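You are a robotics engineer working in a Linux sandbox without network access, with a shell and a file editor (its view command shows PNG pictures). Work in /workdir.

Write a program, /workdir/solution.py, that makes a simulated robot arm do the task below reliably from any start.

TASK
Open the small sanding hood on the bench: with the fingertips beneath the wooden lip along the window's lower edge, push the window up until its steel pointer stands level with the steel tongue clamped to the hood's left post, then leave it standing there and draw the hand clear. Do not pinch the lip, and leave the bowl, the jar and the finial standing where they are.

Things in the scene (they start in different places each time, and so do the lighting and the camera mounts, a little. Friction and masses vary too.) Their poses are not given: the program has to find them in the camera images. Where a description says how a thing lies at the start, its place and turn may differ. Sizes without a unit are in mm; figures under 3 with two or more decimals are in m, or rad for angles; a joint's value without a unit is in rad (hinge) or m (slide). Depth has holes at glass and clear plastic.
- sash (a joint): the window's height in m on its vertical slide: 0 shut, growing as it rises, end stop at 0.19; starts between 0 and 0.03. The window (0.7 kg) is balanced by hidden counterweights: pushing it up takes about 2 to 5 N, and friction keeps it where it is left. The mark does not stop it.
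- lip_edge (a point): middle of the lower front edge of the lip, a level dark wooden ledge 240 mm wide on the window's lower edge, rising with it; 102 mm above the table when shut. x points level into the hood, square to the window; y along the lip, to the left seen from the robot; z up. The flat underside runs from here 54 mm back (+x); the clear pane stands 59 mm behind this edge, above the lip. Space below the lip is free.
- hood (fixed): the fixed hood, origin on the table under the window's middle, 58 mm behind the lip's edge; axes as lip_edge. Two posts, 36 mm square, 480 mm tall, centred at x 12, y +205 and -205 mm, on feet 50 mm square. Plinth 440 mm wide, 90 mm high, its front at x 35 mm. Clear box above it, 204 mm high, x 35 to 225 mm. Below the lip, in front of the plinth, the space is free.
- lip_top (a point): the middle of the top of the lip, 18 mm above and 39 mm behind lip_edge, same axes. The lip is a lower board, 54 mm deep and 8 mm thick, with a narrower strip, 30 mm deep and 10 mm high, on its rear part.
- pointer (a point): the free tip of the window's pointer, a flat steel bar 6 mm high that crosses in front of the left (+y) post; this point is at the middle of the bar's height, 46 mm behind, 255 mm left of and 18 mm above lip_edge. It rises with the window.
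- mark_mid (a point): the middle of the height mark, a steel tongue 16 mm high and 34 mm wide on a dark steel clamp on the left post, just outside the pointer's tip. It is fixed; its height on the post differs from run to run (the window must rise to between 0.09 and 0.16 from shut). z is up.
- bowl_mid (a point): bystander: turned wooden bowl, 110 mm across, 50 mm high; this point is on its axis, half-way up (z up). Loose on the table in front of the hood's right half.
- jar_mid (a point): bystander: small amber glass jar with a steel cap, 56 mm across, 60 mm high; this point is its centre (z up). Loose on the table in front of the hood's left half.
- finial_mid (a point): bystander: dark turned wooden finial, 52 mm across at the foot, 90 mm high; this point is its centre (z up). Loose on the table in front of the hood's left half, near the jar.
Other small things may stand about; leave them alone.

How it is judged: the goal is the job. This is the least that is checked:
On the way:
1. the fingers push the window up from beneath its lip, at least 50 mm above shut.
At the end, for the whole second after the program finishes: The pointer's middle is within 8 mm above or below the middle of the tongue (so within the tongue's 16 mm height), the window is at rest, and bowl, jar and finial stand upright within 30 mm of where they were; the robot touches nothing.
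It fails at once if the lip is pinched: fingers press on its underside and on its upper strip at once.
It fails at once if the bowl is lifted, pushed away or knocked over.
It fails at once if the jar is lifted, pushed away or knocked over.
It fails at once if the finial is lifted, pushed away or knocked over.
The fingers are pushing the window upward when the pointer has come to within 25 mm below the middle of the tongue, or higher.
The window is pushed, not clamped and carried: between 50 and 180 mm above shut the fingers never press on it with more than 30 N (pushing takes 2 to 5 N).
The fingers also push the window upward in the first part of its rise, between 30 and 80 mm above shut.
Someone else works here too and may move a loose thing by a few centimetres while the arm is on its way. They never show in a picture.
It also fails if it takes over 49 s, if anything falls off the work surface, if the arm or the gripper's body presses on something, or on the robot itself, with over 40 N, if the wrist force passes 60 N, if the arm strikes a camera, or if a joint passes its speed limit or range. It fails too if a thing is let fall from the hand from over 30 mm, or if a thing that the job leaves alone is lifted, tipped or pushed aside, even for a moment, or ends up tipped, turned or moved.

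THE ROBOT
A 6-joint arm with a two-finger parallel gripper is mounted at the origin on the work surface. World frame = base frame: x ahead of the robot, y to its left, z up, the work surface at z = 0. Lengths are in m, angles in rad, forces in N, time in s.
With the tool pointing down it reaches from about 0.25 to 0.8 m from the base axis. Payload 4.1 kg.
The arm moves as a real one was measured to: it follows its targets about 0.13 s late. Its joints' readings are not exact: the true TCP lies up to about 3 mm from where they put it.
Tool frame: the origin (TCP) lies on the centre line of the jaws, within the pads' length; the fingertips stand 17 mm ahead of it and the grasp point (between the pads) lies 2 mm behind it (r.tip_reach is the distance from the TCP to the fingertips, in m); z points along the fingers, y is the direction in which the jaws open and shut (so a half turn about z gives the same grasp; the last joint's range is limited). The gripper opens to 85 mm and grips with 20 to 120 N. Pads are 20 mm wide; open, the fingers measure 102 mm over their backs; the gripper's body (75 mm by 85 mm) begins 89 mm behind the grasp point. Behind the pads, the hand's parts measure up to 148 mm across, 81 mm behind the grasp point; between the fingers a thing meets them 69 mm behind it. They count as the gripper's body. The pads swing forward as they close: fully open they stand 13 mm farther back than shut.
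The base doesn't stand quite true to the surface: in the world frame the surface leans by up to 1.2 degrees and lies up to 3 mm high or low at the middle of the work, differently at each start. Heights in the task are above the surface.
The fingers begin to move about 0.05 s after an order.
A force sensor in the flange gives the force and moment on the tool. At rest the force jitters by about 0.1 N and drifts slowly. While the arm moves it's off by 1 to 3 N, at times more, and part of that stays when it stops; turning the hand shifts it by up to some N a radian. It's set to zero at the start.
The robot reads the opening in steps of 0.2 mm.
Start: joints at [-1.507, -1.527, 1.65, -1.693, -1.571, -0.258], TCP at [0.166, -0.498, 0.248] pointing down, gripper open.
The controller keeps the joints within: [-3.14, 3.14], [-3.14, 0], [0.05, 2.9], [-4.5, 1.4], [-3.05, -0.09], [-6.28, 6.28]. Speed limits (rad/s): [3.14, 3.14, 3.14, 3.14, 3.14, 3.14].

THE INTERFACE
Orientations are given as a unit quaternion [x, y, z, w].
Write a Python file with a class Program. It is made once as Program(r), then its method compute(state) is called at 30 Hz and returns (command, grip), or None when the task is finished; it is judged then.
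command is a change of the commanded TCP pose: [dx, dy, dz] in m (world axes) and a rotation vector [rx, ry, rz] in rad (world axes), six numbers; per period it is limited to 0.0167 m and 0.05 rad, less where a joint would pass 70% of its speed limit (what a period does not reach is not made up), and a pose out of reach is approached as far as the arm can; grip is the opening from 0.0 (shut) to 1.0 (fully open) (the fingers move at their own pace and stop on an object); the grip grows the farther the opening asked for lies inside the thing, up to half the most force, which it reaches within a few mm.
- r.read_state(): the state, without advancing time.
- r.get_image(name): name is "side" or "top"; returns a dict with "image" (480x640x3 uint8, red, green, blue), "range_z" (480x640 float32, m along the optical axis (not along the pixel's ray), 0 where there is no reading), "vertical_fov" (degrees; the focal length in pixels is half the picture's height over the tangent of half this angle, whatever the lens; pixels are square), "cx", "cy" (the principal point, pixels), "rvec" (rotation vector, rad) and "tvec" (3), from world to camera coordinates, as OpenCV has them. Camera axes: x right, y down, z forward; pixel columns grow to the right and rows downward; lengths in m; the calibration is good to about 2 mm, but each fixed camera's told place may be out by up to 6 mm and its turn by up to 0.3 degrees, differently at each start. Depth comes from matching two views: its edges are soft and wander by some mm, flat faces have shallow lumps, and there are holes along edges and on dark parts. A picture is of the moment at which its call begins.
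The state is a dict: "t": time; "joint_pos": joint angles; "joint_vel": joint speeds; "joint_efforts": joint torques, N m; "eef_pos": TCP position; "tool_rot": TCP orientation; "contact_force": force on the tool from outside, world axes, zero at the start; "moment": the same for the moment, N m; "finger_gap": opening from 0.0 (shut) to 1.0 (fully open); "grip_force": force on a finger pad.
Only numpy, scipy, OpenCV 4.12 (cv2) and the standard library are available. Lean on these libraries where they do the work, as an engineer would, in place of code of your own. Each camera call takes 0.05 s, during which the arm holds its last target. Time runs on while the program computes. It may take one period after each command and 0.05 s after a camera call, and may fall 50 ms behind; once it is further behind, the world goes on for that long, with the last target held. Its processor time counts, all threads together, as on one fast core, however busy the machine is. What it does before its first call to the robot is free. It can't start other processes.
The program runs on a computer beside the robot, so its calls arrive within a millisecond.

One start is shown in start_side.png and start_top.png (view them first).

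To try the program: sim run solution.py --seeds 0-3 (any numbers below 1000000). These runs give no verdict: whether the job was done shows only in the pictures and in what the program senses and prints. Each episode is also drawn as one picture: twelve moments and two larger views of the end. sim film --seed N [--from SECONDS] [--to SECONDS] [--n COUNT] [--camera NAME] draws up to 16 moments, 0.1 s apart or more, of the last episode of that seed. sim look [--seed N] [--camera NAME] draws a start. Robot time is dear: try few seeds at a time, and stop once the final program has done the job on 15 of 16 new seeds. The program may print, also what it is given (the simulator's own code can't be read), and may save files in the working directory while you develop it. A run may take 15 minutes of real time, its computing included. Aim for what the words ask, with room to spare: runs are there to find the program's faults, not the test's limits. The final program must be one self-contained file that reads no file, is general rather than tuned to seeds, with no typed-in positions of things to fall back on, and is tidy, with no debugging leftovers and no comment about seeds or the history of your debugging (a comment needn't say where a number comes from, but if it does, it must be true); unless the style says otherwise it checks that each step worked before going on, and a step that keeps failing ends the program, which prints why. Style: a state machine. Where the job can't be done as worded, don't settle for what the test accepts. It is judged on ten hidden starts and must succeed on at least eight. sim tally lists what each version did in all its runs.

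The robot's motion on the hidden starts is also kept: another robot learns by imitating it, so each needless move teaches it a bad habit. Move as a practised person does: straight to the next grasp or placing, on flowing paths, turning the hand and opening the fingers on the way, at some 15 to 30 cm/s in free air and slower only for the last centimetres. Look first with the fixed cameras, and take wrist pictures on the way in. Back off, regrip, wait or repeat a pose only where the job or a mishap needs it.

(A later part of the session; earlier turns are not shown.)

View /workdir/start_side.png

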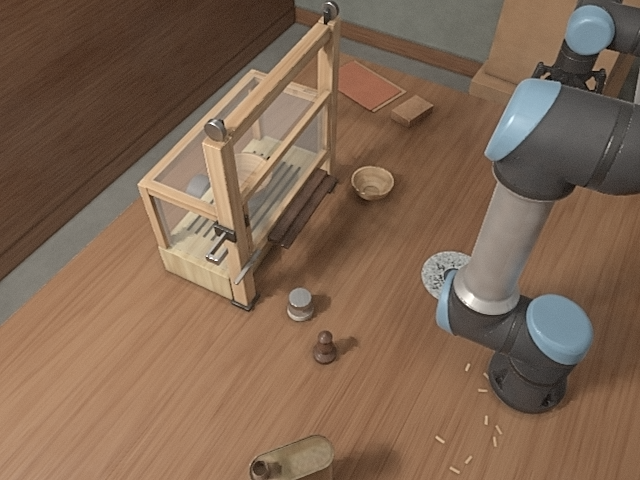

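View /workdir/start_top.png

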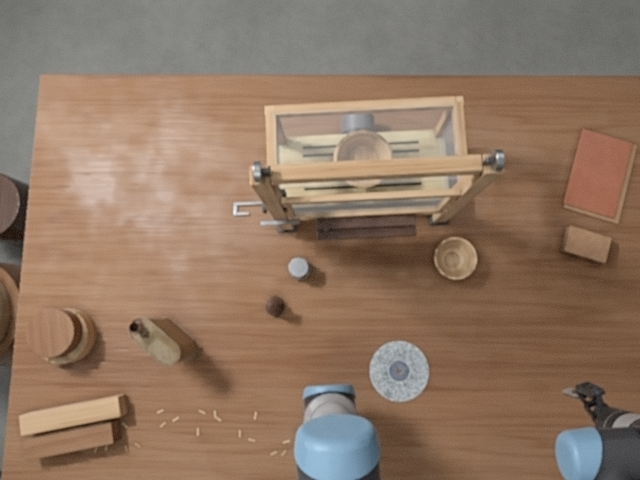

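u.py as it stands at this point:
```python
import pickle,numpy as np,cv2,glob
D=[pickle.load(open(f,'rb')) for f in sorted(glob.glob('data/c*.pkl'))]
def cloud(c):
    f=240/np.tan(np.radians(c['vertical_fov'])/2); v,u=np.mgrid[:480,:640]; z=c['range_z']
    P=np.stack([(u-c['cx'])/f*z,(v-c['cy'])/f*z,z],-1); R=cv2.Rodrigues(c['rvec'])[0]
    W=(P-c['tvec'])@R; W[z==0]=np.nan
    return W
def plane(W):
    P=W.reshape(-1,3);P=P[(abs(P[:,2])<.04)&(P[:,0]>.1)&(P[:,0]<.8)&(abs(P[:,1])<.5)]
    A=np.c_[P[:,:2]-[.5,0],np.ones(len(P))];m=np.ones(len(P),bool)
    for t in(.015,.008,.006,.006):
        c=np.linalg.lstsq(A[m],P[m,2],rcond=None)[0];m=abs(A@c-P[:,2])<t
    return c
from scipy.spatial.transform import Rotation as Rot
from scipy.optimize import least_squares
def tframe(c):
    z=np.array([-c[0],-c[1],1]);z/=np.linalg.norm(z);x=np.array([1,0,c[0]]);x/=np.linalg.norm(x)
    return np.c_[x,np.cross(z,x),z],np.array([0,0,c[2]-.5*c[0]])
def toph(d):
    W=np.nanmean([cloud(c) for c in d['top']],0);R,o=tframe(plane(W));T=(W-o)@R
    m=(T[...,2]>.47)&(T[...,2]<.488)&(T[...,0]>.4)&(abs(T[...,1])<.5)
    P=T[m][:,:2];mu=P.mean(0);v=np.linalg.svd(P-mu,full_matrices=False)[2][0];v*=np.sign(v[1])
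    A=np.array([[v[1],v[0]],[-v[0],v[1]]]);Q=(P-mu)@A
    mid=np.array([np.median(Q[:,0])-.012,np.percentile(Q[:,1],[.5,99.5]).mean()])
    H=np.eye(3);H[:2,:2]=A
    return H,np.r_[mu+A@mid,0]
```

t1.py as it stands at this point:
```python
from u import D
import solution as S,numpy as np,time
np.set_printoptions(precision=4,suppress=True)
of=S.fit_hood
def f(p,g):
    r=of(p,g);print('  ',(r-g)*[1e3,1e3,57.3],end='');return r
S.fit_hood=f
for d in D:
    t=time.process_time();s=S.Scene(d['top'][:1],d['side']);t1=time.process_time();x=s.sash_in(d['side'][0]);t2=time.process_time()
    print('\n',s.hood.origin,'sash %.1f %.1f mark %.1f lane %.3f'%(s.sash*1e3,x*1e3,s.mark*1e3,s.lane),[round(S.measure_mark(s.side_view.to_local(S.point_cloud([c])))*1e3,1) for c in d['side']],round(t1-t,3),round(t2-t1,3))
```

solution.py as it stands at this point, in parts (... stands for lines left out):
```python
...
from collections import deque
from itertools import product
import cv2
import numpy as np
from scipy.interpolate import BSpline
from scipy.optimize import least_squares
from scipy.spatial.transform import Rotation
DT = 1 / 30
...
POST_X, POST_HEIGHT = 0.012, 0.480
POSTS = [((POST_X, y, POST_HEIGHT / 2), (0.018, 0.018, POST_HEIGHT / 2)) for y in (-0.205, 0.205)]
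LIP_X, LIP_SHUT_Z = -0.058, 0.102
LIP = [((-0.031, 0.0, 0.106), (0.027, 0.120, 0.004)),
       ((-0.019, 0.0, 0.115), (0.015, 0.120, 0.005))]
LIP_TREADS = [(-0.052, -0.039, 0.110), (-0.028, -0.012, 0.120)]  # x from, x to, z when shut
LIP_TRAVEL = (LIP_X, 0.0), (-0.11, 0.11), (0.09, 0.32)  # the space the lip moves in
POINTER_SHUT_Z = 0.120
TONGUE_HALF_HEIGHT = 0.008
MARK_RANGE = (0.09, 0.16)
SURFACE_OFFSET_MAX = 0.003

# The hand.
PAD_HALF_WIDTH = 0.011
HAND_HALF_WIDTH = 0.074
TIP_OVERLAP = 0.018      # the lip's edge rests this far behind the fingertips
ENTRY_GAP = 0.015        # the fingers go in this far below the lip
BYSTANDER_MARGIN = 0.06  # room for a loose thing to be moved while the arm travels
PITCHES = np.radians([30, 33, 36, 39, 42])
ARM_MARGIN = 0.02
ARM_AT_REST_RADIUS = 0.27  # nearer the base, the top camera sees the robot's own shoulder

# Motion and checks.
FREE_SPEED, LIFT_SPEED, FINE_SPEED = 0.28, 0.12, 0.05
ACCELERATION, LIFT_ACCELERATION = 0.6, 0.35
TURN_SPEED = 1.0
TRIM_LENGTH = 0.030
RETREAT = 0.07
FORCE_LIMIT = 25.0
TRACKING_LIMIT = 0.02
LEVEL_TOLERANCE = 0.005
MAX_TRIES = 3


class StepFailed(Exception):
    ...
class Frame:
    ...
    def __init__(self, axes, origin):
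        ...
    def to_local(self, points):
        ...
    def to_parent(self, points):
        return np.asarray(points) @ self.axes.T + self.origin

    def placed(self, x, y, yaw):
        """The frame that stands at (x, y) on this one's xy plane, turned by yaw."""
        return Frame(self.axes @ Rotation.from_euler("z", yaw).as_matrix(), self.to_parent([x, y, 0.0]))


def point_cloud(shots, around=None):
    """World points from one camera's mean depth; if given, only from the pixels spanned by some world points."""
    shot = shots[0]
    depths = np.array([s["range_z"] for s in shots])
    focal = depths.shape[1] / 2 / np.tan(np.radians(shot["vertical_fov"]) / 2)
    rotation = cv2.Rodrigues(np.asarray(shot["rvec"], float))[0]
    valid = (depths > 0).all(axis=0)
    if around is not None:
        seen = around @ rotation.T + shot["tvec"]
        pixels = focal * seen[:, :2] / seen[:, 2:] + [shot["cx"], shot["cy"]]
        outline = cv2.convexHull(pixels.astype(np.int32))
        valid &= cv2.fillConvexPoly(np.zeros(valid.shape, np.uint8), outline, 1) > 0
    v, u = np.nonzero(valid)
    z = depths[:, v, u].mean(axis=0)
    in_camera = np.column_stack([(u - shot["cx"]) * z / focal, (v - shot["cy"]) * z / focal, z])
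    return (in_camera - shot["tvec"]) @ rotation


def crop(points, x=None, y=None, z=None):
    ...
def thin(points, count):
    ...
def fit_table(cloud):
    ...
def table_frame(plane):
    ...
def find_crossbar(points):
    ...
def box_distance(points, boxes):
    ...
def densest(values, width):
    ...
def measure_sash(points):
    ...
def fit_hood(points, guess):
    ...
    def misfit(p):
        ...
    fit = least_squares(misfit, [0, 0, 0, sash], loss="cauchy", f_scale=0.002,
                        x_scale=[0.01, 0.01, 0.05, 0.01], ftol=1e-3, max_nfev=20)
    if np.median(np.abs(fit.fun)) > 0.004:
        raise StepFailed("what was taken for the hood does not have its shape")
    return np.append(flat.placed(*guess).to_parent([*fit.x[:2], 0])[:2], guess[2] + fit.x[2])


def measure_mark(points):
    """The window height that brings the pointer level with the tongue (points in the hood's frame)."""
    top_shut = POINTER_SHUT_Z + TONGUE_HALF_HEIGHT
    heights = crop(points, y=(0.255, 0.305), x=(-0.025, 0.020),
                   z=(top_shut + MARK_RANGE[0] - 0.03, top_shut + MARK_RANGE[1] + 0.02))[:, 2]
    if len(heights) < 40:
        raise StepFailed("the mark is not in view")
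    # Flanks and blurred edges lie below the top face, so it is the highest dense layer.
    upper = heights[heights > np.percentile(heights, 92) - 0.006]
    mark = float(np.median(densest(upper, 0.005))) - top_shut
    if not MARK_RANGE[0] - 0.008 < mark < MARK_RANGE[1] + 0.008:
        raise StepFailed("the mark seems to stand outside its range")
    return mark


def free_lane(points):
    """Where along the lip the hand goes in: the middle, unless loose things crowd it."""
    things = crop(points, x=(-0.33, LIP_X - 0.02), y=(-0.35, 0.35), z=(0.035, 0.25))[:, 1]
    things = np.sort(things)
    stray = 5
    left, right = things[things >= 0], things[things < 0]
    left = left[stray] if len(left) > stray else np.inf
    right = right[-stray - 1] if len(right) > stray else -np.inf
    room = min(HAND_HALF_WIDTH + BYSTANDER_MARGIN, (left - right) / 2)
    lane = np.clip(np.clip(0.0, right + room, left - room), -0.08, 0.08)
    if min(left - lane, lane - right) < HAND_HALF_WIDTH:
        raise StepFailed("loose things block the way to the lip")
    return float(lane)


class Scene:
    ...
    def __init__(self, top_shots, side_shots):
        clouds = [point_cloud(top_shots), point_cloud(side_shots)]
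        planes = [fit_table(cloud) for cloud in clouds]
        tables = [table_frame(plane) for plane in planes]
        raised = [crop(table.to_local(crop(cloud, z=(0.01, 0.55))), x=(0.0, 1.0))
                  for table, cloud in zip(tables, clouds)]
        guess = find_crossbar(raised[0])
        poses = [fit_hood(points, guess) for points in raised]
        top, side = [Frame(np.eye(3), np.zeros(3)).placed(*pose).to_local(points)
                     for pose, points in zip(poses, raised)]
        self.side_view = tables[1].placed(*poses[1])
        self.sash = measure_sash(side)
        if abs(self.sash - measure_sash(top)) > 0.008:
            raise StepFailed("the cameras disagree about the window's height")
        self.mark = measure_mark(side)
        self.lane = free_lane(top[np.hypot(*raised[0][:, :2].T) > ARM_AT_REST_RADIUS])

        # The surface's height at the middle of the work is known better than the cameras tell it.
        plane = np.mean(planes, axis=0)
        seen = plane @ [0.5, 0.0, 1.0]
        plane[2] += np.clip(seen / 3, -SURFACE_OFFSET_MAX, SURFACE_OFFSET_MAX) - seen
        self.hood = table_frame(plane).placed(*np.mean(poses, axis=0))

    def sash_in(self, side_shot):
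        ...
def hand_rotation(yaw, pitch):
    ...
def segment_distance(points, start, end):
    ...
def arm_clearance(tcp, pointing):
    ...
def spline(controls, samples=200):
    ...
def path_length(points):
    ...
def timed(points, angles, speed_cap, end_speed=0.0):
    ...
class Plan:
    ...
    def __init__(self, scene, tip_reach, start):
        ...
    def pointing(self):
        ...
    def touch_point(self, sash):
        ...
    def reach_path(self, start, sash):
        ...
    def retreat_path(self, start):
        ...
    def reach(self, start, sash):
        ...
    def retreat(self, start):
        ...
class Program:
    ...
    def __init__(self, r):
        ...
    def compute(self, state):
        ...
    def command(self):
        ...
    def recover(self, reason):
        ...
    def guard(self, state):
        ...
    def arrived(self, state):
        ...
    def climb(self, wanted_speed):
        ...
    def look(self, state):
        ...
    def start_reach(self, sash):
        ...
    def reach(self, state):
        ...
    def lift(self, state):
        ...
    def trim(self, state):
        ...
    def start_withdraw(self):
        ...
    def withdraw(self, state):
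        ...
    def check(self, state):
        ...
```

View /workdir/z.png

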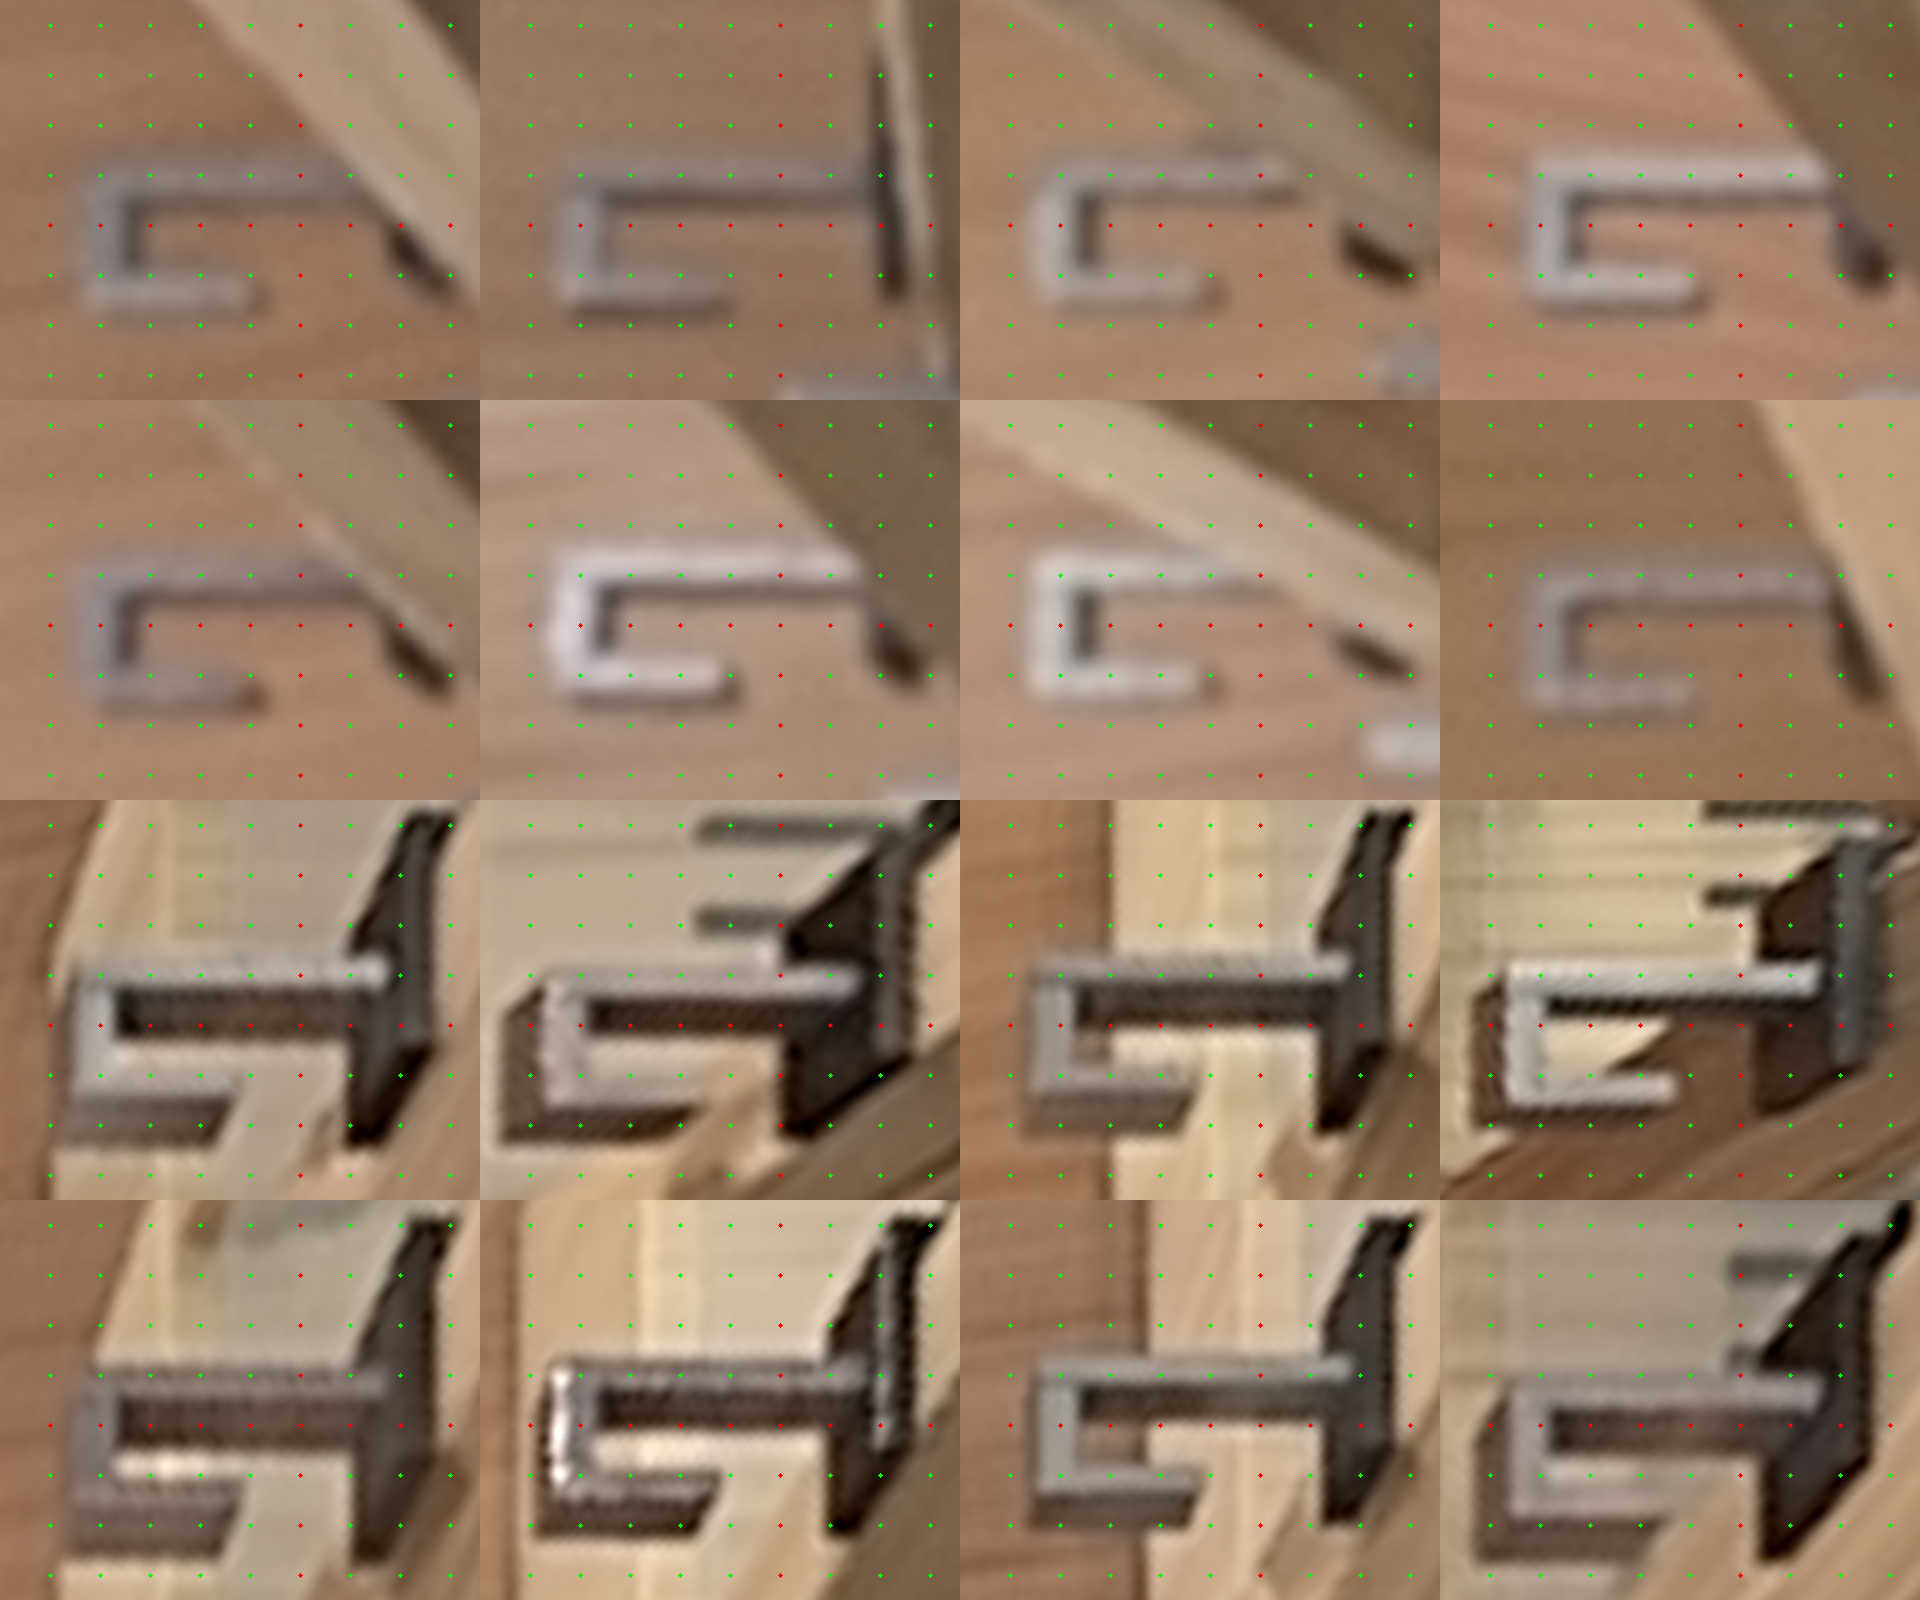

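```bash
cd /workdir; cat > geo2.py <<'E'
import numpy as np,cv2,pickle
from scipy import ndimage as nd
from scipy.optimize import minimize
np.set_printoptions(precision=1,suppress=True,linewidth=200)
V=pickle.load(open('V.pkl','rb'))
for _,_,vs in V:
    for v in vs:
        L=np.log(v['im']+15);v['g']=[nd.spline_filter(nd.gaussian_filter(L[...,c],.7,order=o)) for o in((0,1),(1,0)) for c in range(3)]
def pr(v,P):
    Q=P@v['R'].T+v['t'];return v['f']*Q[...,:2]/Q[...,2:]+v['c']
G0=dict(tf=-15,tb=-9,af=7,ab=13,yo=294,yi=286,yt=260,hb=16,cy=232,ct=8,cb=-24,cf=-10,ck=34,pf=-15,pb=-9,pt=255)
def edges(g,cam,z,sash):
    g=type('G',(),g);b=-g.hb
    E=[[(g.ab,255,0),(g.ab,g.yo,0)],[(g.af,250,0),(g.af,g.yi,0)],[(g.af,g.yi,0),(g.tb,g.yi,0)],[(g.tb,g.yi,0),(g.tb,g.yt,0)],[(g.tb,g.yt,0),(g.tf,g.yt,0)],[(g.tf,g.yt,0),(g.tf,g.yo,0)],[(g.tf,g.yo,0),(g.ab,g.yo,0)]]
    if cam: E+=[[(g.tf,g.yt,b),(g.tf,g.yo,b)],[(g.tf,g.yo,b),(g.ab,g.yo,b)],[(g.af,245,b),(g.af,275,b)],[(g.tf,g.yt,0),(g.tf,g.yt,b)],
      [(g.cf,g.cy,g.cb),(0,g.cy,g.cb)],[(22,g.cy,g.cb),(g.ck,g.cy,g.cb)],[(g.cf,223,g.ct),(30,223,g.ct)],[(g.cf,g.cy,g.ct),(g.ck,g.cy,g.ct)],[(g.ck,g.cy,g.ct),(g.ck,g.cy,g.cb)],[(g.cf,223,g.ct),(g.cf,223,g.cb)]]
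    E=np.array(E,float)+[0,0,z]
    P=[[(g.pb,225,3),(g.pb,g.pt,3)],[(g.pf,190,3),(g.pf,g.pt,3)],[(g.pf,190,-3),(g.pf,g.pt,-3)],[(g.pf,g.pt,3),(g.pb,g.pt,3)]]
    if cam: E=np.vstack([E,np.array(P,float)+[0,0,120+sash]])
    return E
t=np.linspace(.12,.88,8)[:,None]
def score(v,E):
    p=pr(v,E);d=p[:,1]-p[:,0];l=np.linalg.norm(d,axis=1);n=np.c_[-d[:,1],d[:,0]]/l[:,None];q=p[:,None,0]+d[:,None]*t
    g=np.array([nd.map_coordinates(a,[q[...,1],q[...,0]],order=3,prefilter=False) for a in v['g']])
    s=np.linalg.norm((g[:3]*n[:,0,None]+g[3:]*n[:,1,None]).mean(2),axis=0)
    return (np.sqrt(s+.01)*l).sum()/l.sum()
g=dict(G0);Z=np.array([128+m+5.5 for _,m,_ in V])
for it in range(4):
    out=[]
    for i,(s,m,vs) in enumerate(V):
        zs=128+m+np.arange(-3,15,.25);a=[[score(vs[c],edges(g,c,z,s)) for z in zs] for c in(0,1)]
        Z[i]=zs[np.argmax(a[1])];out.append([zs[np.argmax(x)]-128-m for x in a])
    print(np.array(out).T)
    def tot(g,dz=0):return sum(score(vs[c],edges(g,c,z+dz,s)) for (s,m,vs),z in zip(V,Z) for c in(0,1))
    for k in g:
        xs=g[k]+np.arange(-2,2.1,.25);g[k]=xs[np.argmax([tot({**g,k:x}) for x in xs])]
    print({k:float(x) for k,x in g.items()},tot(g))
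ims=[]
for (s,m,vs),z in zip(V,Z):
    v=vs[1];u0,v0=(pr(v,np.array([0,250,z-20.]))-40).astype(int);k=6
    im=cv2.resize(v['im'][v0:v0+80,u0:u0+80,::-1],None,fx=k,fy=k,interpolation=cv2.INTER_CUBIC).clip(0,255).astype('u1')
    for e in pr(v,edges(g,1,z,s)):
        e=((e-[u0,v0]+.5)*k).astype(int);cv2.line(im,tuple(e[0]),tuple(e[1]),(0,255,0),1,cv2.LINE_AA)
    ims.append(im)
cv2.imwrite('z.png',np.vstack([np.hstack(ims[:4]),np.hstack(ims[4:8])]))
E
time python3 geo2.py
```

View /workdir/z.png

```text
[[ 4.2  8.   9.5  7.7  9.7 14.  12.8  2. ]
 [ 7.   2.7  9.3  2.7  5.5  8.3  9.2  2.3]]
{'tf': -14.25, 'tb': -8.75, 'af': 7.75, 'ab': 13.75, 'yo': 294.25, 'yi': 286.75, 'yt': 262.0, 'hb': 14.75, 'cy': 232.25, 'ct': 6.0, 'cb': -22.0, 'cf': -8.0, 'ck': 34.25, 'pf': -15.25, 'pb': -7.0, 'pt': 253.75} 8.03610507430815
[[ 1.5  5.5  7.   4.5  7.  11.5 10.2 -0.2]
 [ 6.   2.7  8.   2.5  4.2  5.3  7.2  1.8]]
{'tf': -14.0, 'tb': -8.25, 'af': 8.0, 'ab': 14.25, 'yo': 294.75, 'yi': 287.0, 'yt': 262.0, 'hb': 13.75, 'cy': 232.0, 'ct': 4.5, 'cb': -20.5, 'cf': -6.5, 'ck': 34.5, 'pf': -15.25, 'pb': -6.0, 'pt': 253.75} 8.220595121447506
[[ 0.5  4.2  5.8  3.   6.  10.3  8.8 -1.5]
 [ 5.5  2.7  6.5  2.5  3.7  5.   6.5  1.5]]
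{'tf': -14.0, 'tb': -8.0, 'af': 8.0, 'ab': 14.25, 'yo': 294.75, 'yi': 287.0, 'yt': 262.25, 'hb': 13.25, 'cy': 231.75, 'ct': 4.25, 'cb': -21.0, 'cf': -6.5, 'ck': 34.75, 'pf': -15.25, 'pb': -6.0, 'pt': 253.75} 8.257082276534724
[[ 0.2  4.   5.5  2.7  6.  10.3  8.8 -1.7]
 [ 5.2  2.5  6.8  2.2  3.5  5.   6.2  1.5]]
{'tf': -14.0, 'tb': -8.0, 'af': 8.0, 'ab': 14.5, 'yo': 294.75, 'yi': 287.0, 'yt': 262.25, 'hb': 13.0, 'cy': 231.5, 'ct': 4.25, 'cb': -21.5, 'cf': -6.5, 'ck': 35.25, 'pf': -15.25, 'pb': -6.0, 'pt': 253.75} 8.26551109388841

real	0m23.059s
user	0m22.590s
sys	0m0.589s
```

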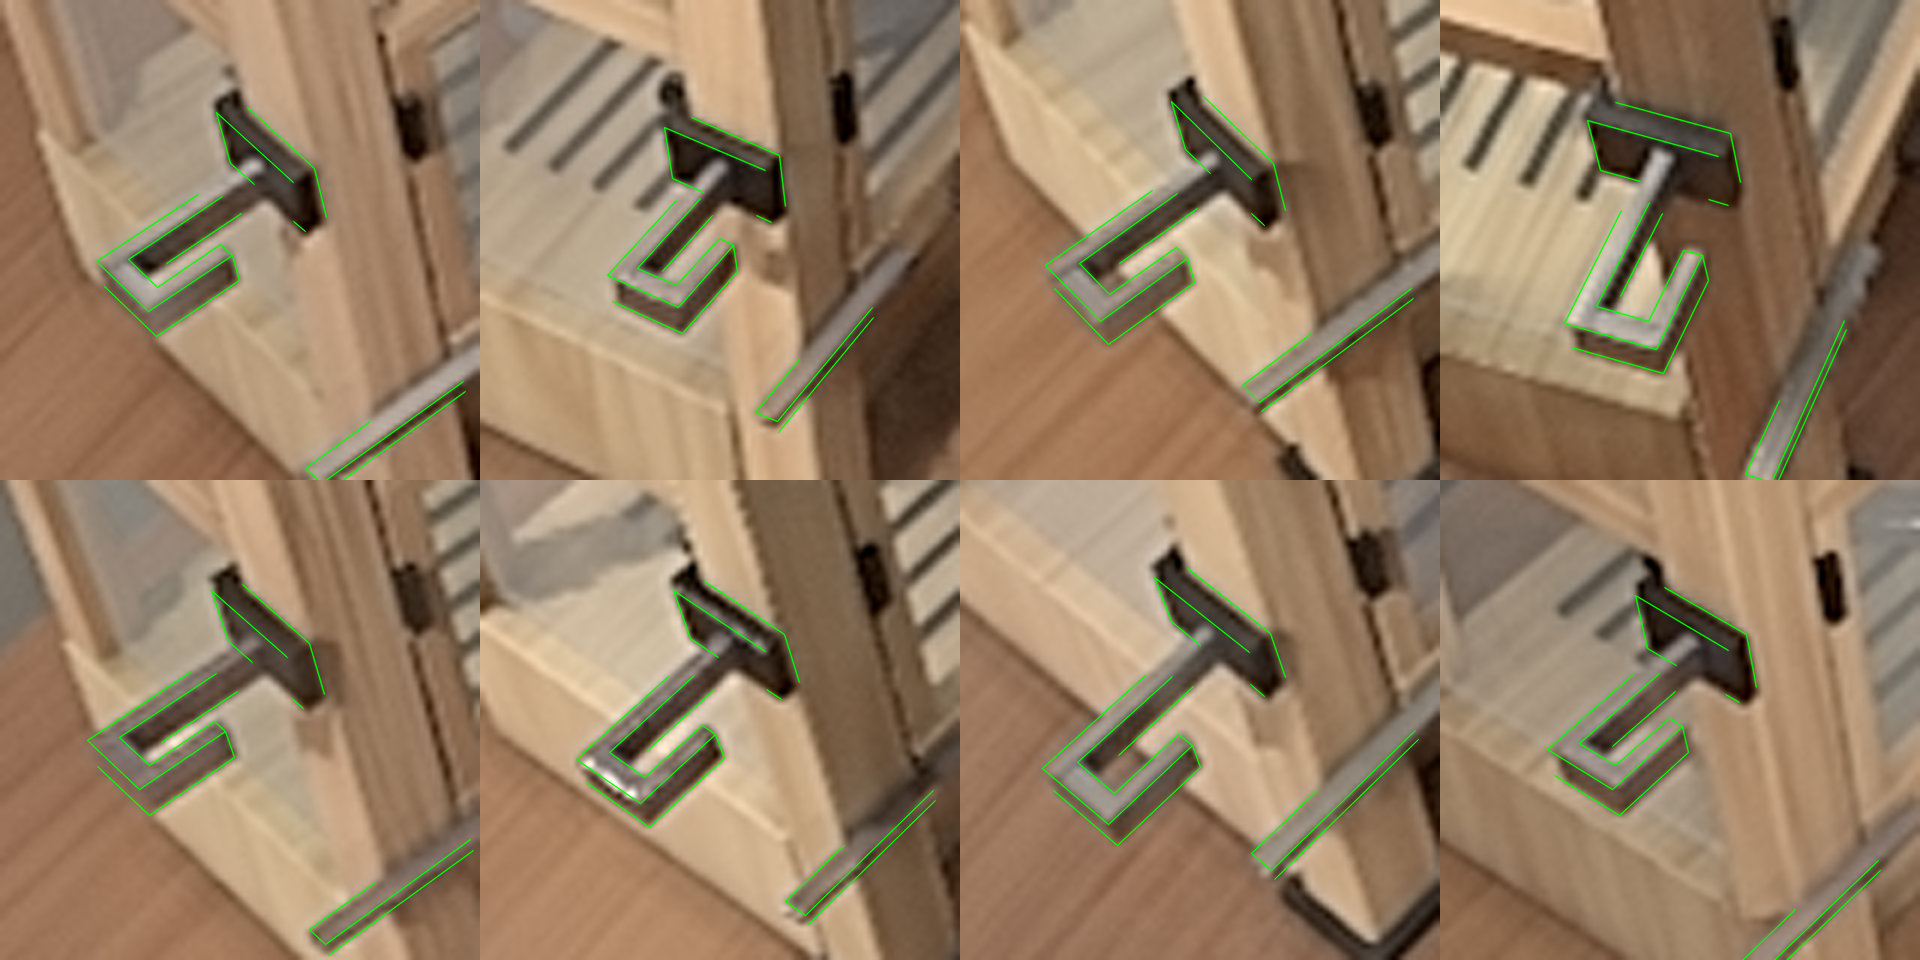

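```bash
cd /workdir; python3 - <<'E'
s=open('geo2.py').read()
s=s.replace("L=np.log(v['im']+15)","L=v['im']/100")
s=s.replace("    if cam: E=np.vstack([E,np.array(P,float)+[0,0,120+sash]])","""    E=np.vstack([E,np.array(P if cam else P[:1]+[[(g.pf,225,-3),(g.pf,g.pt,-3)]],float)+[0,0,120+sash]])
    if cam: E=np.vstack([E,[[(-6,223,150),(-6,223,190)],[(-6,223,320),(-6,223,370)],[(30,223,330),(30,223,370)],[(-6,187,345),(-6,187,385)]]])""")
a=s.index("g=dict(G0);Z");b=s.index("ims=[]")
s=s[:a]+'''g=dict(G0);g.update(pf=-16,pb=-8);Z=128+np.array([m for _,m,_ in V])+[7,3,9,3,5,7,8,2];O=np.zeros((8,2,3))
for it in range(3):
    for i,(s,m,vs) in enumerate(V):
        def f(p):return -score(vs[1],edges(g,1,p[2],s)+[p[0],p[1],0])-.5*score(vs[0],edges(g,0,p[2],s)+[p[3],p[4],0])
        p0=np.r_[O[i,1,:2],Z[i],O[i,0,:2]]
        p=minimize(f,p0,method='Nelder-Mead',options=dict(initial_simplex=np.vstack([p0,p0+np.eye(5)*1.5]),xatol=.05,fatol=1e-5)).x
        O[i,1,:2]=p[:2];O[i,0,:2]=p[3:];Z[i]=p[2]
    print(Z-128,Z-128-[m for _,m,_ in V],O[:,1,:2].T,O[:,0,:2].T,sep='\\n')
    def tot(g):return sum(score(vs[c],edges(g,c,z,s)+o[c])*(.5+c/2) for (s,m,vs),z,o in zip(V,Z,O) for c in(0,1))
    for k in g:
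        xs=g[k]+np.arange(-2,2.1,.25);g[k]=xs[np.argmax([tot({**g,k:x}) for x in xs])]
    print({k:float(x) for k,x in g.items()},tot(g))
'''+s[b:].replace("z in zip(V,Z)","z,o in zip(V,Z,O)").replace("edges(g,1,z,s))","edges(g,1,z,s)+o[1])")
open('geo3.py','w').write(s)
E
time python3 geo3.py
```

View /workdir/z.png

```text
[134.1 124.4 105.5 148.8 147.6 118.6  91.6 136.6]
[5.5 2.4 8.5 0.4 4.8 5.4 8.1 1.2]
[[ 1.4  1.4  0.6  2.   0.5  1.5  0.9  1.1]
 [ 0.1  0.6  1.7 -0.3 -0.1  1.1  0.7 -0.1]]
[[-0.5  1.7  0.   2.   1.1  2.6  1.   0.2]
 [ 0.6  1.3  1.   0.2  2.1  2.   1.6  0.6]]
{'tf': -14.75, 'tb': -9.5, 'af': 7.25, 'ab': 13.0, 'yo': 293.75, 'yi': 286.25, 'yt': 261.0, 'hb': 14.75, 'cy': 231.75, 'ct': 6.0, 'cb': -22.0, 'cf': -8.25, 'ck': 33.25, 'pf': -16.25, 'pb': -7.5, 'pt': 254.25} 7.13676340970677
[133.2 123.4 104.4 148.7 147.  118.1  90.1 136.2]
[4.6 1.4 7.4 0.4 4.3 4.9 6.6 0.8]
[[ 1.7  1.5  0.8  2.   0.6  1.5  1.   1.1]
 [-0.1 -0.2  1.5 -0.3 -0.2  0.9  0.6 -0.3]]
[[-0.4  1.7  0.1  2.   1.1  2.6  1.1  0.3]
 [ 0.5  1.3  1.2  0.   2.1  2.   2.   0.5]]
{'tf': -14.75, 'tb': -9.25, 'af': 7.25, 'ab': 13.0, 'yo': 293.75, 'yi': 286.25, 'yt': 261.0, 'hb': 14.0, 'cy': 231.75, 'ct': 5.5, 'cb': -20.25, 'cf': -8.0, 'ck': 33.5, 'pf': -16.25, 'pb': -7.5, 'pt': 253.75} 7.191001871699993
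[132.9 123.3 104.  148.6 146.7 117.9  89.8 135.6]
[4.3 1.3 7.  0.2 4.  4.6 6.3 0.2]
[[ 1.6  1.5  0.8  1.9  0.6  1.5  1.   1. ]
 [-0.1 -0.3  1.4 -0.3 -0.2  0.9  0.6 -1.1]]
[[-0.4  1.8  0.1  1.9  1.1  2.6  1.1  0.4]
 [ 0.6  1.3  1.4  0.1  2.2  2.1  2.2  0.6]]
{'tf': -14.75, 'tb': -9.0, 'af': 7.25, 'ab': 13.25, 'yo': 294.0, 'yi': 286.25, 'yt': 261.0, 'hb': 13.75, 'cy': 231.75, 'ct': 5.25, 'cb': -20.25, 'cf': -7.75, 'ck': 33.75, 'pf': -16.25, 'pb': -7.5, 'pt': 254.0} 7.207858660522412

real	0m21.075s
user	0m20.930s
sys	0m0.570s
```

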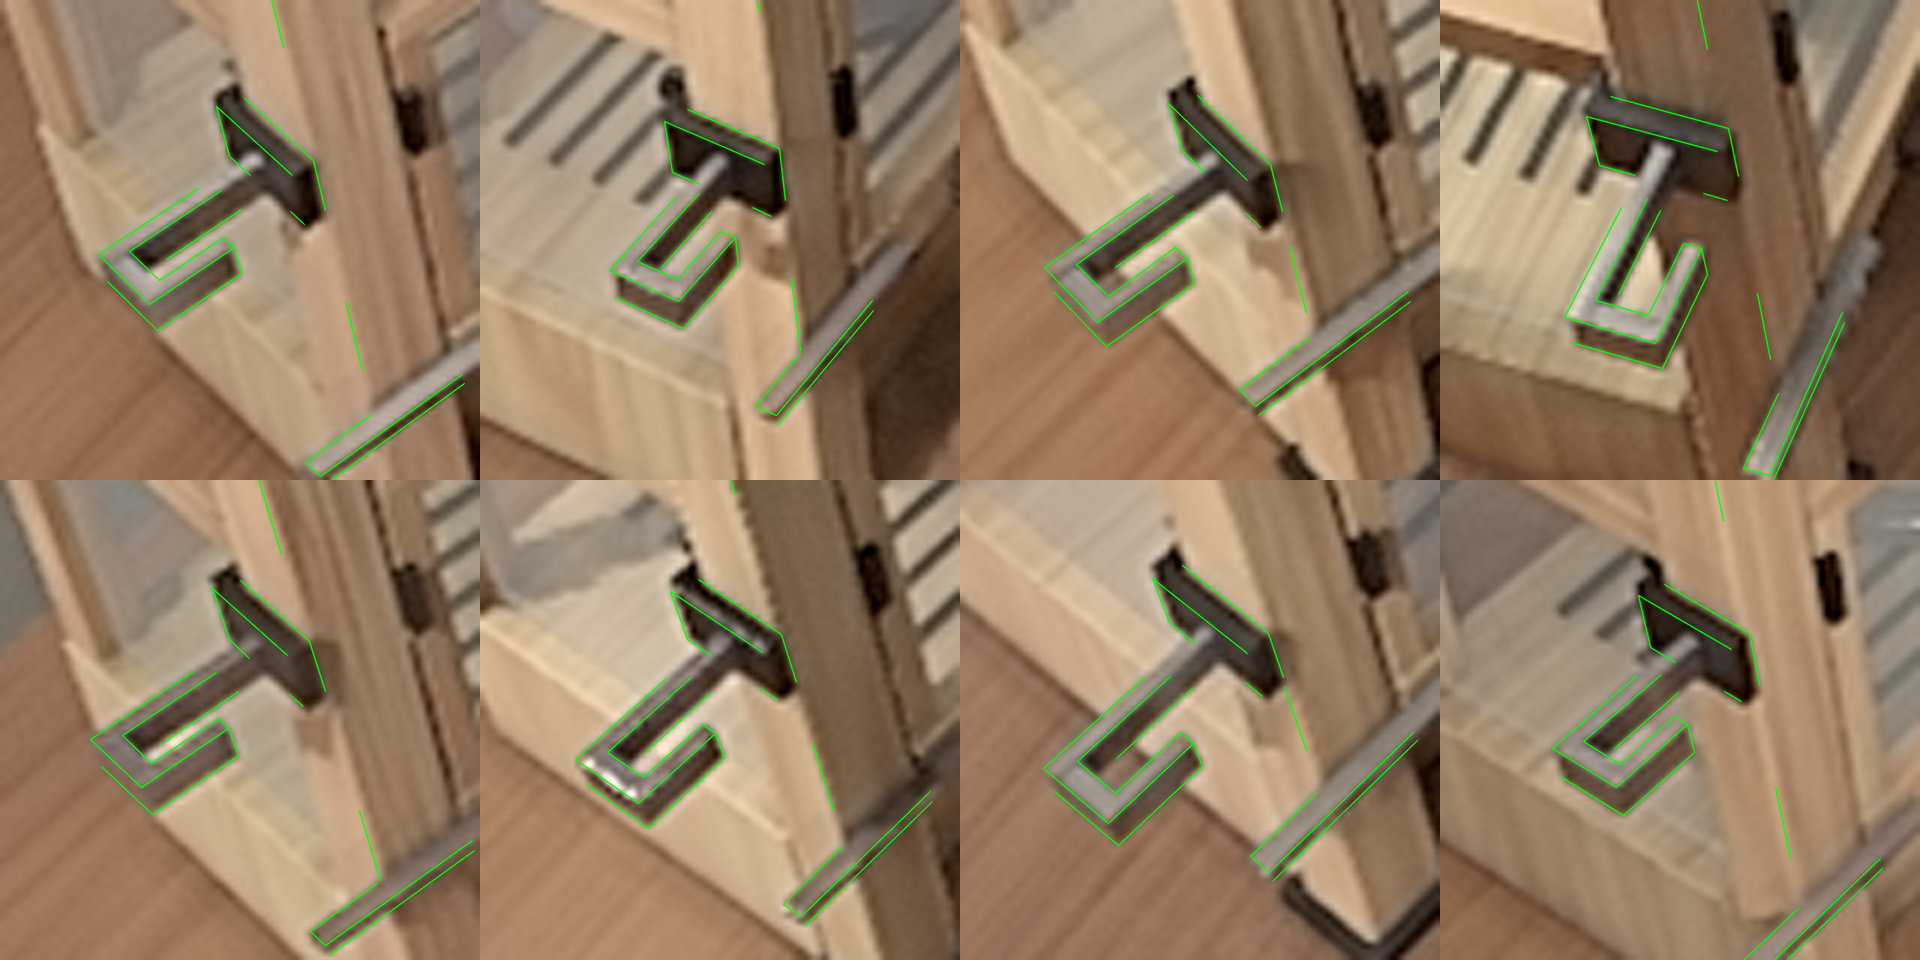

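```bash
cd /workdir; python3 - <<'E'
s=open('solution.py').read()
s=s.replace('''SURFACE_OFFSET_MAX = 0.003
''','''SURFACE_OFFSET_MAX = 0.003

# Edges that the side camera sees, as pairs of ends (mm). The shapes of the mark's
# bracket and clamp, and the pointer's thickness, were measured in pictures.
MARK_EDGES = 1e-3 * np.array([  # z from the middle of the tongue
    [(13, 255, 7.5), (13, 294, 7.5)], [(7, 250, 7.5), (7, 286, 7.5)], [(7, 245, -7.5), (7, 275, -7.5)],
    [(7, 286, 7.5), (-9, 286, 7.5)], [(-15, 294, 7.5), (13, 294, 7.5)], [(-15, 294, -7.5), (13, 294, -7.5)],
    [(-9, 260, 7.5), (-9, 286, 7.5)], [(-15, 260, 7.5), (-15, 294, 7.5)], [(-15, 260, -7.5), (-15, 294, -7.5)],
    [(-9, 260, 7.5), (-15, 260, 7.5)], [(-15, 260, 7.5), (-15, 260, -7.5)],
    [(-8, 232, -13), (0, 232, -13)], [(22, 232, -13), (34, 232, -13)], [(-8, 223, 13), (30, 223, 13)],
    [(-8, 232, 13), (34, 232, 13)], [(34, 232, 13), (34, 232, -13)], [(-8, 223, 13), (-8, 223, -13)]])
POINTER_EDGES = 1e-3 * np.array([  # z from the middle of the pointer
    [(-8, 225, 3), (-8, 255, 3)], [(-16, 190, 3), (-16, 255, 3)],
    [(-16, 190, -3), (-16, 255, -3)], [(-16, 255, 3), (-8, 255, 3)]])
POST_EDGES = 1e-3 * np.array([
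    [(-6, 223, 160), (-6, 223, 190)], [(-6, 223, 320), (-6, 223, 370)],
    [(30, 223, 330), (30, 223, 370)], [(-6, 187, 345), (-6, 187, 385)]])
''')
a=s.index("def point_cloud");b=s.index("def crop")
s=s[:a]+'''def camera_model(shot):
    """The focal length, the principal point, and the camera's frame in the world."""
    focal = shot["range_z"].shape[0] / 2 / np.tan(np.radians(shot["vertical_fov"]) / 2)
    rotation = cv2.Rodrigues(np.asarray(shot["rvec"], float))[0]
    return focal, np.array([shot["cx"], shot["cy"]]), Frame(rotation.T, -rotation.T @ shot["tvec"])


def project(shot, points):
    focal, centre, camera = camera_model(shot)
    seen = camera.to_local(points)
    return focal * seen[..., :2] / seen[..., 2:] + centre


def point_cloud(shots, around=None):
    """World points from one camera's mean depth; if given, only from the pixels spanned by some world points."""
    focal, centre, camera = camera_model(shots[0])
    depths = np.array([shot["range_z"] for shot in shots])
    valid = (depths > 0).all(axis=0)
    if around is not None:
        outline = cv2.convexHull(project(shots[0], around).astype(np.int32))
        valid &= cv2.fillConvexPoly(np.zeros(valid.shape, np.uint8), outline, 1) > 0
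    v, u = np.nonzero(valid)
    z = depths[:, v, u].mean(axis=0)
    return camera.to_parent(np.column_stack([(u - centre[0]) * z / focal, (v - centre[1]) * z / focal, z]))


'''+s[b:]
a=s.index("def measure_mark");b=s.index("def free_lane")
s=s[:a]+'''def rough_mark(points):
    """The window height that the mark asks for, by depth alone (points in the hood's frame).

    Depth blurs so thin a part into the background, so this reads some mm low.
    """
    top_shut = POINTER_SHUT_Z + TONGUE_HALF_HEIGHT
    heights = crop(points, y=(0.255, 0.305), x=(-0.025, 0.020),
                   z=(top_shut + MARK_RANGE[0] - 0.03, top_shut + MARK_RANGE[1] + 0.02))[:, 2]
    if len(heights) < 30:
        raise StepFailed("the mark is not in view")
    upper = heights[heights > np.percentile(heights, 92) - 0.006]
    return float(np.median(densest(upper, 0.005))) - top_shut


def edge_support(gradients, ends):
    """How strongly the colour changes across sets of edges (pixel ends, shaped sets x edges x 2 x 2)."""
    start, span = ends[:, :, 0], ends[:, :, 1] - ends[:, :, 0]
    length = np.linalg.norm(span, axis=-1, keepdims=True)
    samples = start[:, :, None] + span[:, :, None] * np.linspace(0.12, 0.88, 6)[:, None]
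    grid = samples.reshape(len(ends), -1, 2).astype(np.float32)
    gx, gy = [cv2.remap(g, grid, None, cv2.INTER_CUBIC).reshape(*samples.shape[:3], 3).mean(axis=2)
              for g in gradients]
    across = np.linalg.norm((gy * span[..., :1] - gx * span[..., 1:]) / length, axis=-1)
    return np.sum(np.sqrt(across + 1) * length[..., 0], axis=1)


def measure_mark(shots, hood, sash, rough):
    """The window height that brings the pointer level with the tongue, from edges in the side picture.

    The pointer and the post, whose heights are known, take up what error the hood's pose has.
    """
    image = cv2.GaussianBlur(np.mean([shot["image"] for shot in shots], axis=0, dtype=np.float32), (5, 5), 0.6)
    gradients = [cv2.Sobel(image, -1, dx, 1 - dx, ksize=1, scale=0.5) for dx in (1, 0)]
    shifts = 1e-3 * np.array(list(product(range(-3, 5), range(-3, 4), [0])))
    marks = rough + np.arange(-0.008, 0.0161, 0.001)

    def support(edges):
        return edge_support(gradients, project(shots[0], hood.to_parent(edges + shifts[:, None, None])))

    anchors = support(np.vstack([POST_EDGES, POINTER_EDGES + [0, 0, POINTER_SHUT_Z + sash]]))
    scores = np.array([np.max(anchors + support(MARK_EDGES + [0, 0, POINTER_SHUT_Z + mark])) for mark in marks])
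    best = np.argmax(scores)
    if best in (0, len(marks) - 1) or not MARK_RANGE[0] - 0.006 < marks[best] < MARK_RANGE[1] + 0.006:
        raise StepFailed("picture and depth do not agree on the mark")
    return float(np.average(marks, weights=np.exp((scores - scores[best]) / (0.01 * scores[best]))))


'''+s[b:]
s=s.replace("self.mark = measure_mark(side)","self.mark = measure_mark(side_shots, self.side_view, self.sash, rough_mark(side))")
open('solution.py','w').write(s)
E
cat > t1.py <<'E'
from u import D
import solution as S,numpy as np,time
for d in D:
    t=time.process_time();s=S.Scene(d['top'][:1],d['side']);t1=time.process_time()
    r=S.rough_mark(s.side_view.to_local(S.point_cloud(d['side'])))
    print('sash %.1f mark %.1f rough %.1f'%(s.sash*1e3,s.mark*1e3,r*1e3),[round(S.measure_mark([c],s.side_view,s.sash,r)*1e3,1) for c in d['side']],round(t1-t,3))
E
OMP_NUM_THREADS=1 python3 t1.py
cat > t2.py <<'E'
import solution as S,kin,numpy as np,types,time
from scipy.spatial.transform import Rotation as Rot
np.set_printoptions(precision=2,suppress=True,linewidth=200)
rng=np.random.default_rng(0)
cases=[(.542,.099,-7.7),(.62,-.04,-14),(.68,-.177,2),(.59,.03,13)]+[(x,y,w) for x in(.53,.56,.72) for y in(-.2,-.08,.05,.2) for w in(-16,16)]
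for x,y,w in cases:
    sc=types.SimpleNamespace(hood=S.Frame(np.eye(3),[0,0,0]).placed(x,y,np.radians(w)),lane=0,sash=0.,mark=.09)
    p,R=kin.fk(kin.q0);ax=sc.hood.axes.T@R;yaw=np.arctan2(ax[0,1],-ax[1,1]);st=np.r_[sc.hood.to_local(p),yaw,np.pi/2]
    try: pl=S.Plan(sc,.017,st)
    except S.StepFailed as e: print(x,y,w,e);continue
    T=pl.reach(st,0.);q=kin.q0;Q=[];C=[]
    for t in T:
        q,e=kin.ik(sc.hood.to_parent(t[:3]),sc.hood.axes@S.hand_rotation(*t[3:]).as_matrix(),q);Q.append(q);C.append(kin.clear(q))
    Q=np.array(Q);low=T[abs(T[:,1])>.08,2].min()
    print(x,y,w,'pitch',round(np.degrees(pl.pitch)),'T %.1f'%(len(T)/30),'v',abs(np.diff(Q,axis=0)).max(0)*30,'q3max %.2f q4min %.2f q5max %.2f'%(Q[:,2].max(),Q[:,3].min(),Q[:,4].max()),min(C)[:2],min(c[2] for c in C),min(c[3] for c in C),round(low,3))
E
OMP_NUM_THREADS=1 python3 t2.py
```

```text
sash 3.1 mark 134.1 rough 128.6 [134.1, 134.1, 134.1] 0.37
sash 28.1 mark 122.3 rough 122.0 [122.3, 122.3, 122.2] 0.305
sash 15.9 mark 105.7 rough 97.0 [105.8, 105.7, 105.6] 0.346
sash 9.2 mark 149.6 rough 148.4 [149.7, 149.5, 149.6] 0.342
sash 28.4 mark 147.7 rough 142.8 [147.7, 147.7, 147.6] 0.312
sash 7.9 mark 119.4 rough 113.3 [119.4, 119.4, 119.4] 0.342
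sash 4.5 mark 89.9 rough 83.5 [89.9, 89.9, 90.0] 0.364
sash 2.0 mark 136.9 rough 135.4 [136.9, 136.9, 136.9] 0.399
0.542 0.099 -7.7 pitch 39 T 3.5 v [1.08 1.36 0.64 1.8  0.53 0.52] q3max 2.78 q4min -3.85 q5max -1.37 (np.float64(0.027), 'ua-w2') 0.058 0.104 0.161
0.62 -0.04 -14 pitch 30 T 3.3 v [0.7  1.25 0.68 1.82 0.32 0.29] q3max 2.71 q4min -4.14 q5max -1.32 (np.float64(0.058), 'ua-w2') 0.045 0.077 0.163
0.68 -0.177 2 pitch 30 T 3.2 v [0.49 0.77 0.59 1.19 0.72 0.44] q3max 2.43 q4min -3.73 q5max -0.80 (np.float64(0.152), 'ua-w2') 0.05 0.088 0.186
0.59 0.03 13 pitch 30 T 3.4 v [0.43 1.05 0.66 1.63 0.73 0.5 ] q3max 2.80 q4min -4.01 q5max -0.73 (np.float64(0.024), 'ua-w2') 0.039 0.088 0.173
0.53 -0.2 -16 pitch 39 T 2.8 v [0.4  1.   0.84 1.42 0.73 0.47] q3max 2.79 q4min -3.72 q5max -0.97 (np.float64(0.023), 'ua-w2') 0.052 0.104 0.177
0.53 -0.2 16 pitch 30 T 3.1 v [0.32 0.67 0.88 0.86 0.79 1.14] q3max 2.53 q4min -2.76 q5max -0.52 (np.float64(0.109), 'ua-w2') 0.063 0.088 0.177
0.53 -0.08 -16 the hood stands too near the base to get under its lip
0.53 -0.08 16 pitch 33 T 3.2 v [0.39 0.75 0.73 1.28 0.77 0.89] q3max 2.76 q4min -3.15 q5max -0.58 (np.float64(0.031), 'ua-w2') 0.063 0.094 0.187
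0.53 0.05 -16 pitch 42 T 3.4 v [1.18 1.34 0.66 1.75 0.6  0.6 ] q3max 2.76 q4min -3.70 q5max -1.41 (np.float64(0.033), 'ua-w2') 0.064 0.108 0.162
0.53 0.05 16 the hood stands too near the base to get under its lip
0.53 0.2 -16 pitch 30 T 3.9 v [1.62 1.49 0.67 1.69 0.86 0.82] q3max 2.73 q4min -3.85 q5max -1.49 (np.float64(0.041), 'ua-w2') 0.052 0.088 0.152
0.53 0.2 16 pitch 39 T 3.7 v [0.81 0.99 0.58 1.61 0.43 0.45] q3max 2.79 q4min -3.84 q5max -1.10 (np.float64(0.023), 'ua-w2') 0.051 0.104 0.164
0.56 -0.2 -16 pitch 33 T 2.9 v [0.42 1.12 0.83 1.83 0.7  0.38] q3max 2.78 q4min -4.00 q5max -0.96 (np.float64(0.031), 'ua-w2') 0.042 0.094 0.178
0.56 -0.2 16 pitch 30 T 3.1 v [0.36 0.7  0.86 0.87 0.8  1.03] q3max 2.49 q4min -2.93 q5max -0.52 (np.float64(0.123), 'ua-w2') 0.062 0.088 0.18
0.56 -0.08 -16 pitch 39 T 3.1 v [0.69 1.08 0.72 1.72 0.39 0.36] q3max 2.78 q4min -3.85 q5max -1.24 (np.float64(0.027), 'ua-w2') 0.052 0.104 0.17
0.56 -0.08 16 pitch 30 T 3.3 v [0.41 0.79 0.71 1.23 0.79 0.76] q3max 2.73 q4min -3.41 q5max -0.54 (np.float64(0.042), 'ua-w2') 0.058 0.088 0.186
0.56 0.05 -16 pitch 36 T 3.4 v [1.07 1.48 0.67 1.84 0.58 0.46] q3max 2.76 q4min -3.93 q5max -1.44 (np.float64(0.033), 'ua-w2') 0.057 0.099 0.161
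0.56 0.05 16 pitch 39 T 3.4 v [0.45 0.87 0.61 1.23 0.64 0.57] q3max 2.77 q4min -3.57 q5max -0.83 (np.float64(0.027), 'ua-w2') 0.056 0.104 0.174
0.56 0.2 -16 pitch 30 T 3.9 v [1.37 1.31 0.65 1.55 0.7  0.63] q3max 2.69 q4min -3.83 q5max -1.52 (np.float64(0.055), 'ua-w2') 0.054 0.087 0.152
0.56 0.2 16 pitch 33 T 3.8 v [0.75 1.19 0.58 1.73 0.46 0.4 ] q3max 2.78 q4min -4.07 q5max -1.06 (np.float64(0.03), 'ua-w2') 0.043 0.094 0.163
0.72 -0.2 -16 pitch 30 T 3.2 v [0.51 0.74 0.56 1.39 0.37 0.27] q3max 2.36 q4min -3.87 q5max -1.24 (np.float64(0.173), 'ua-w2') 0.05 0.078 0.171
0.72 -0.2 16 pitch 30 T 3.3 v [0.47 0.79 0.63 0.87 0.77 0.61] q3max 2.32 q4min -3.30 q5max -0.61 (np.float64(0.173), 'ua-w2') 0.061 0.088 0.199
0.72 -0.08 -16 pitch 30 T 3.4 v [0.54 0.78 0.54 1.37 0.21 0.28] q3max 2.43 q4min -3.92 q5max -1.43 (np.float64(0.148), 'ua-w2') 0.052 0.077 0.163
0.72 -0.08 16 pitch 30 T 3.5 v [0.49 0.71 0.51 0.86 0.71 0.48] q3max 2.33 q4min -3.58 q5max -0.72 (np.float64(0.177), 'ua-w2') 0.054 0.088 0.192
0.72 0.05 -16 pitch 30 T 3.8 v [0.64 0.78 0.5  1.27 0.3  0.28] q3max 2.46 q4min -3.85 q5max -1.56 (np.float64(0.138), 'ua-w2') 0.06 0.078 0.158
0.72 0.05 16 pitch 30 T 3.7 v [0.5  0.71 0.48 0.98 0.58 0.37] q3max 2.40 q4min -3.79 q5max -0.91 (np.float64(0.155), 'ua-w2') 0.049 0.085 0.177
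0.72 0.2 -16 pitch 30 T 4.2 v [0.83 0.76 0.49 1.08 0.32 0.3 ] q3max 2.43 q4min -3.66 q5max -1.56 (np.float64(0.144), 'ua-w2') 0.061 0.083 0.151
0.72 0.2 16 pitch 30 T 4.1 v [0.56 0.69 0.44 1.03 0.34 0.24] q3max 2.42 q4min -3.86 q5max -1.17 (np.float64(0.147), 'ua-w2') 0.05 0.078 0.167
```

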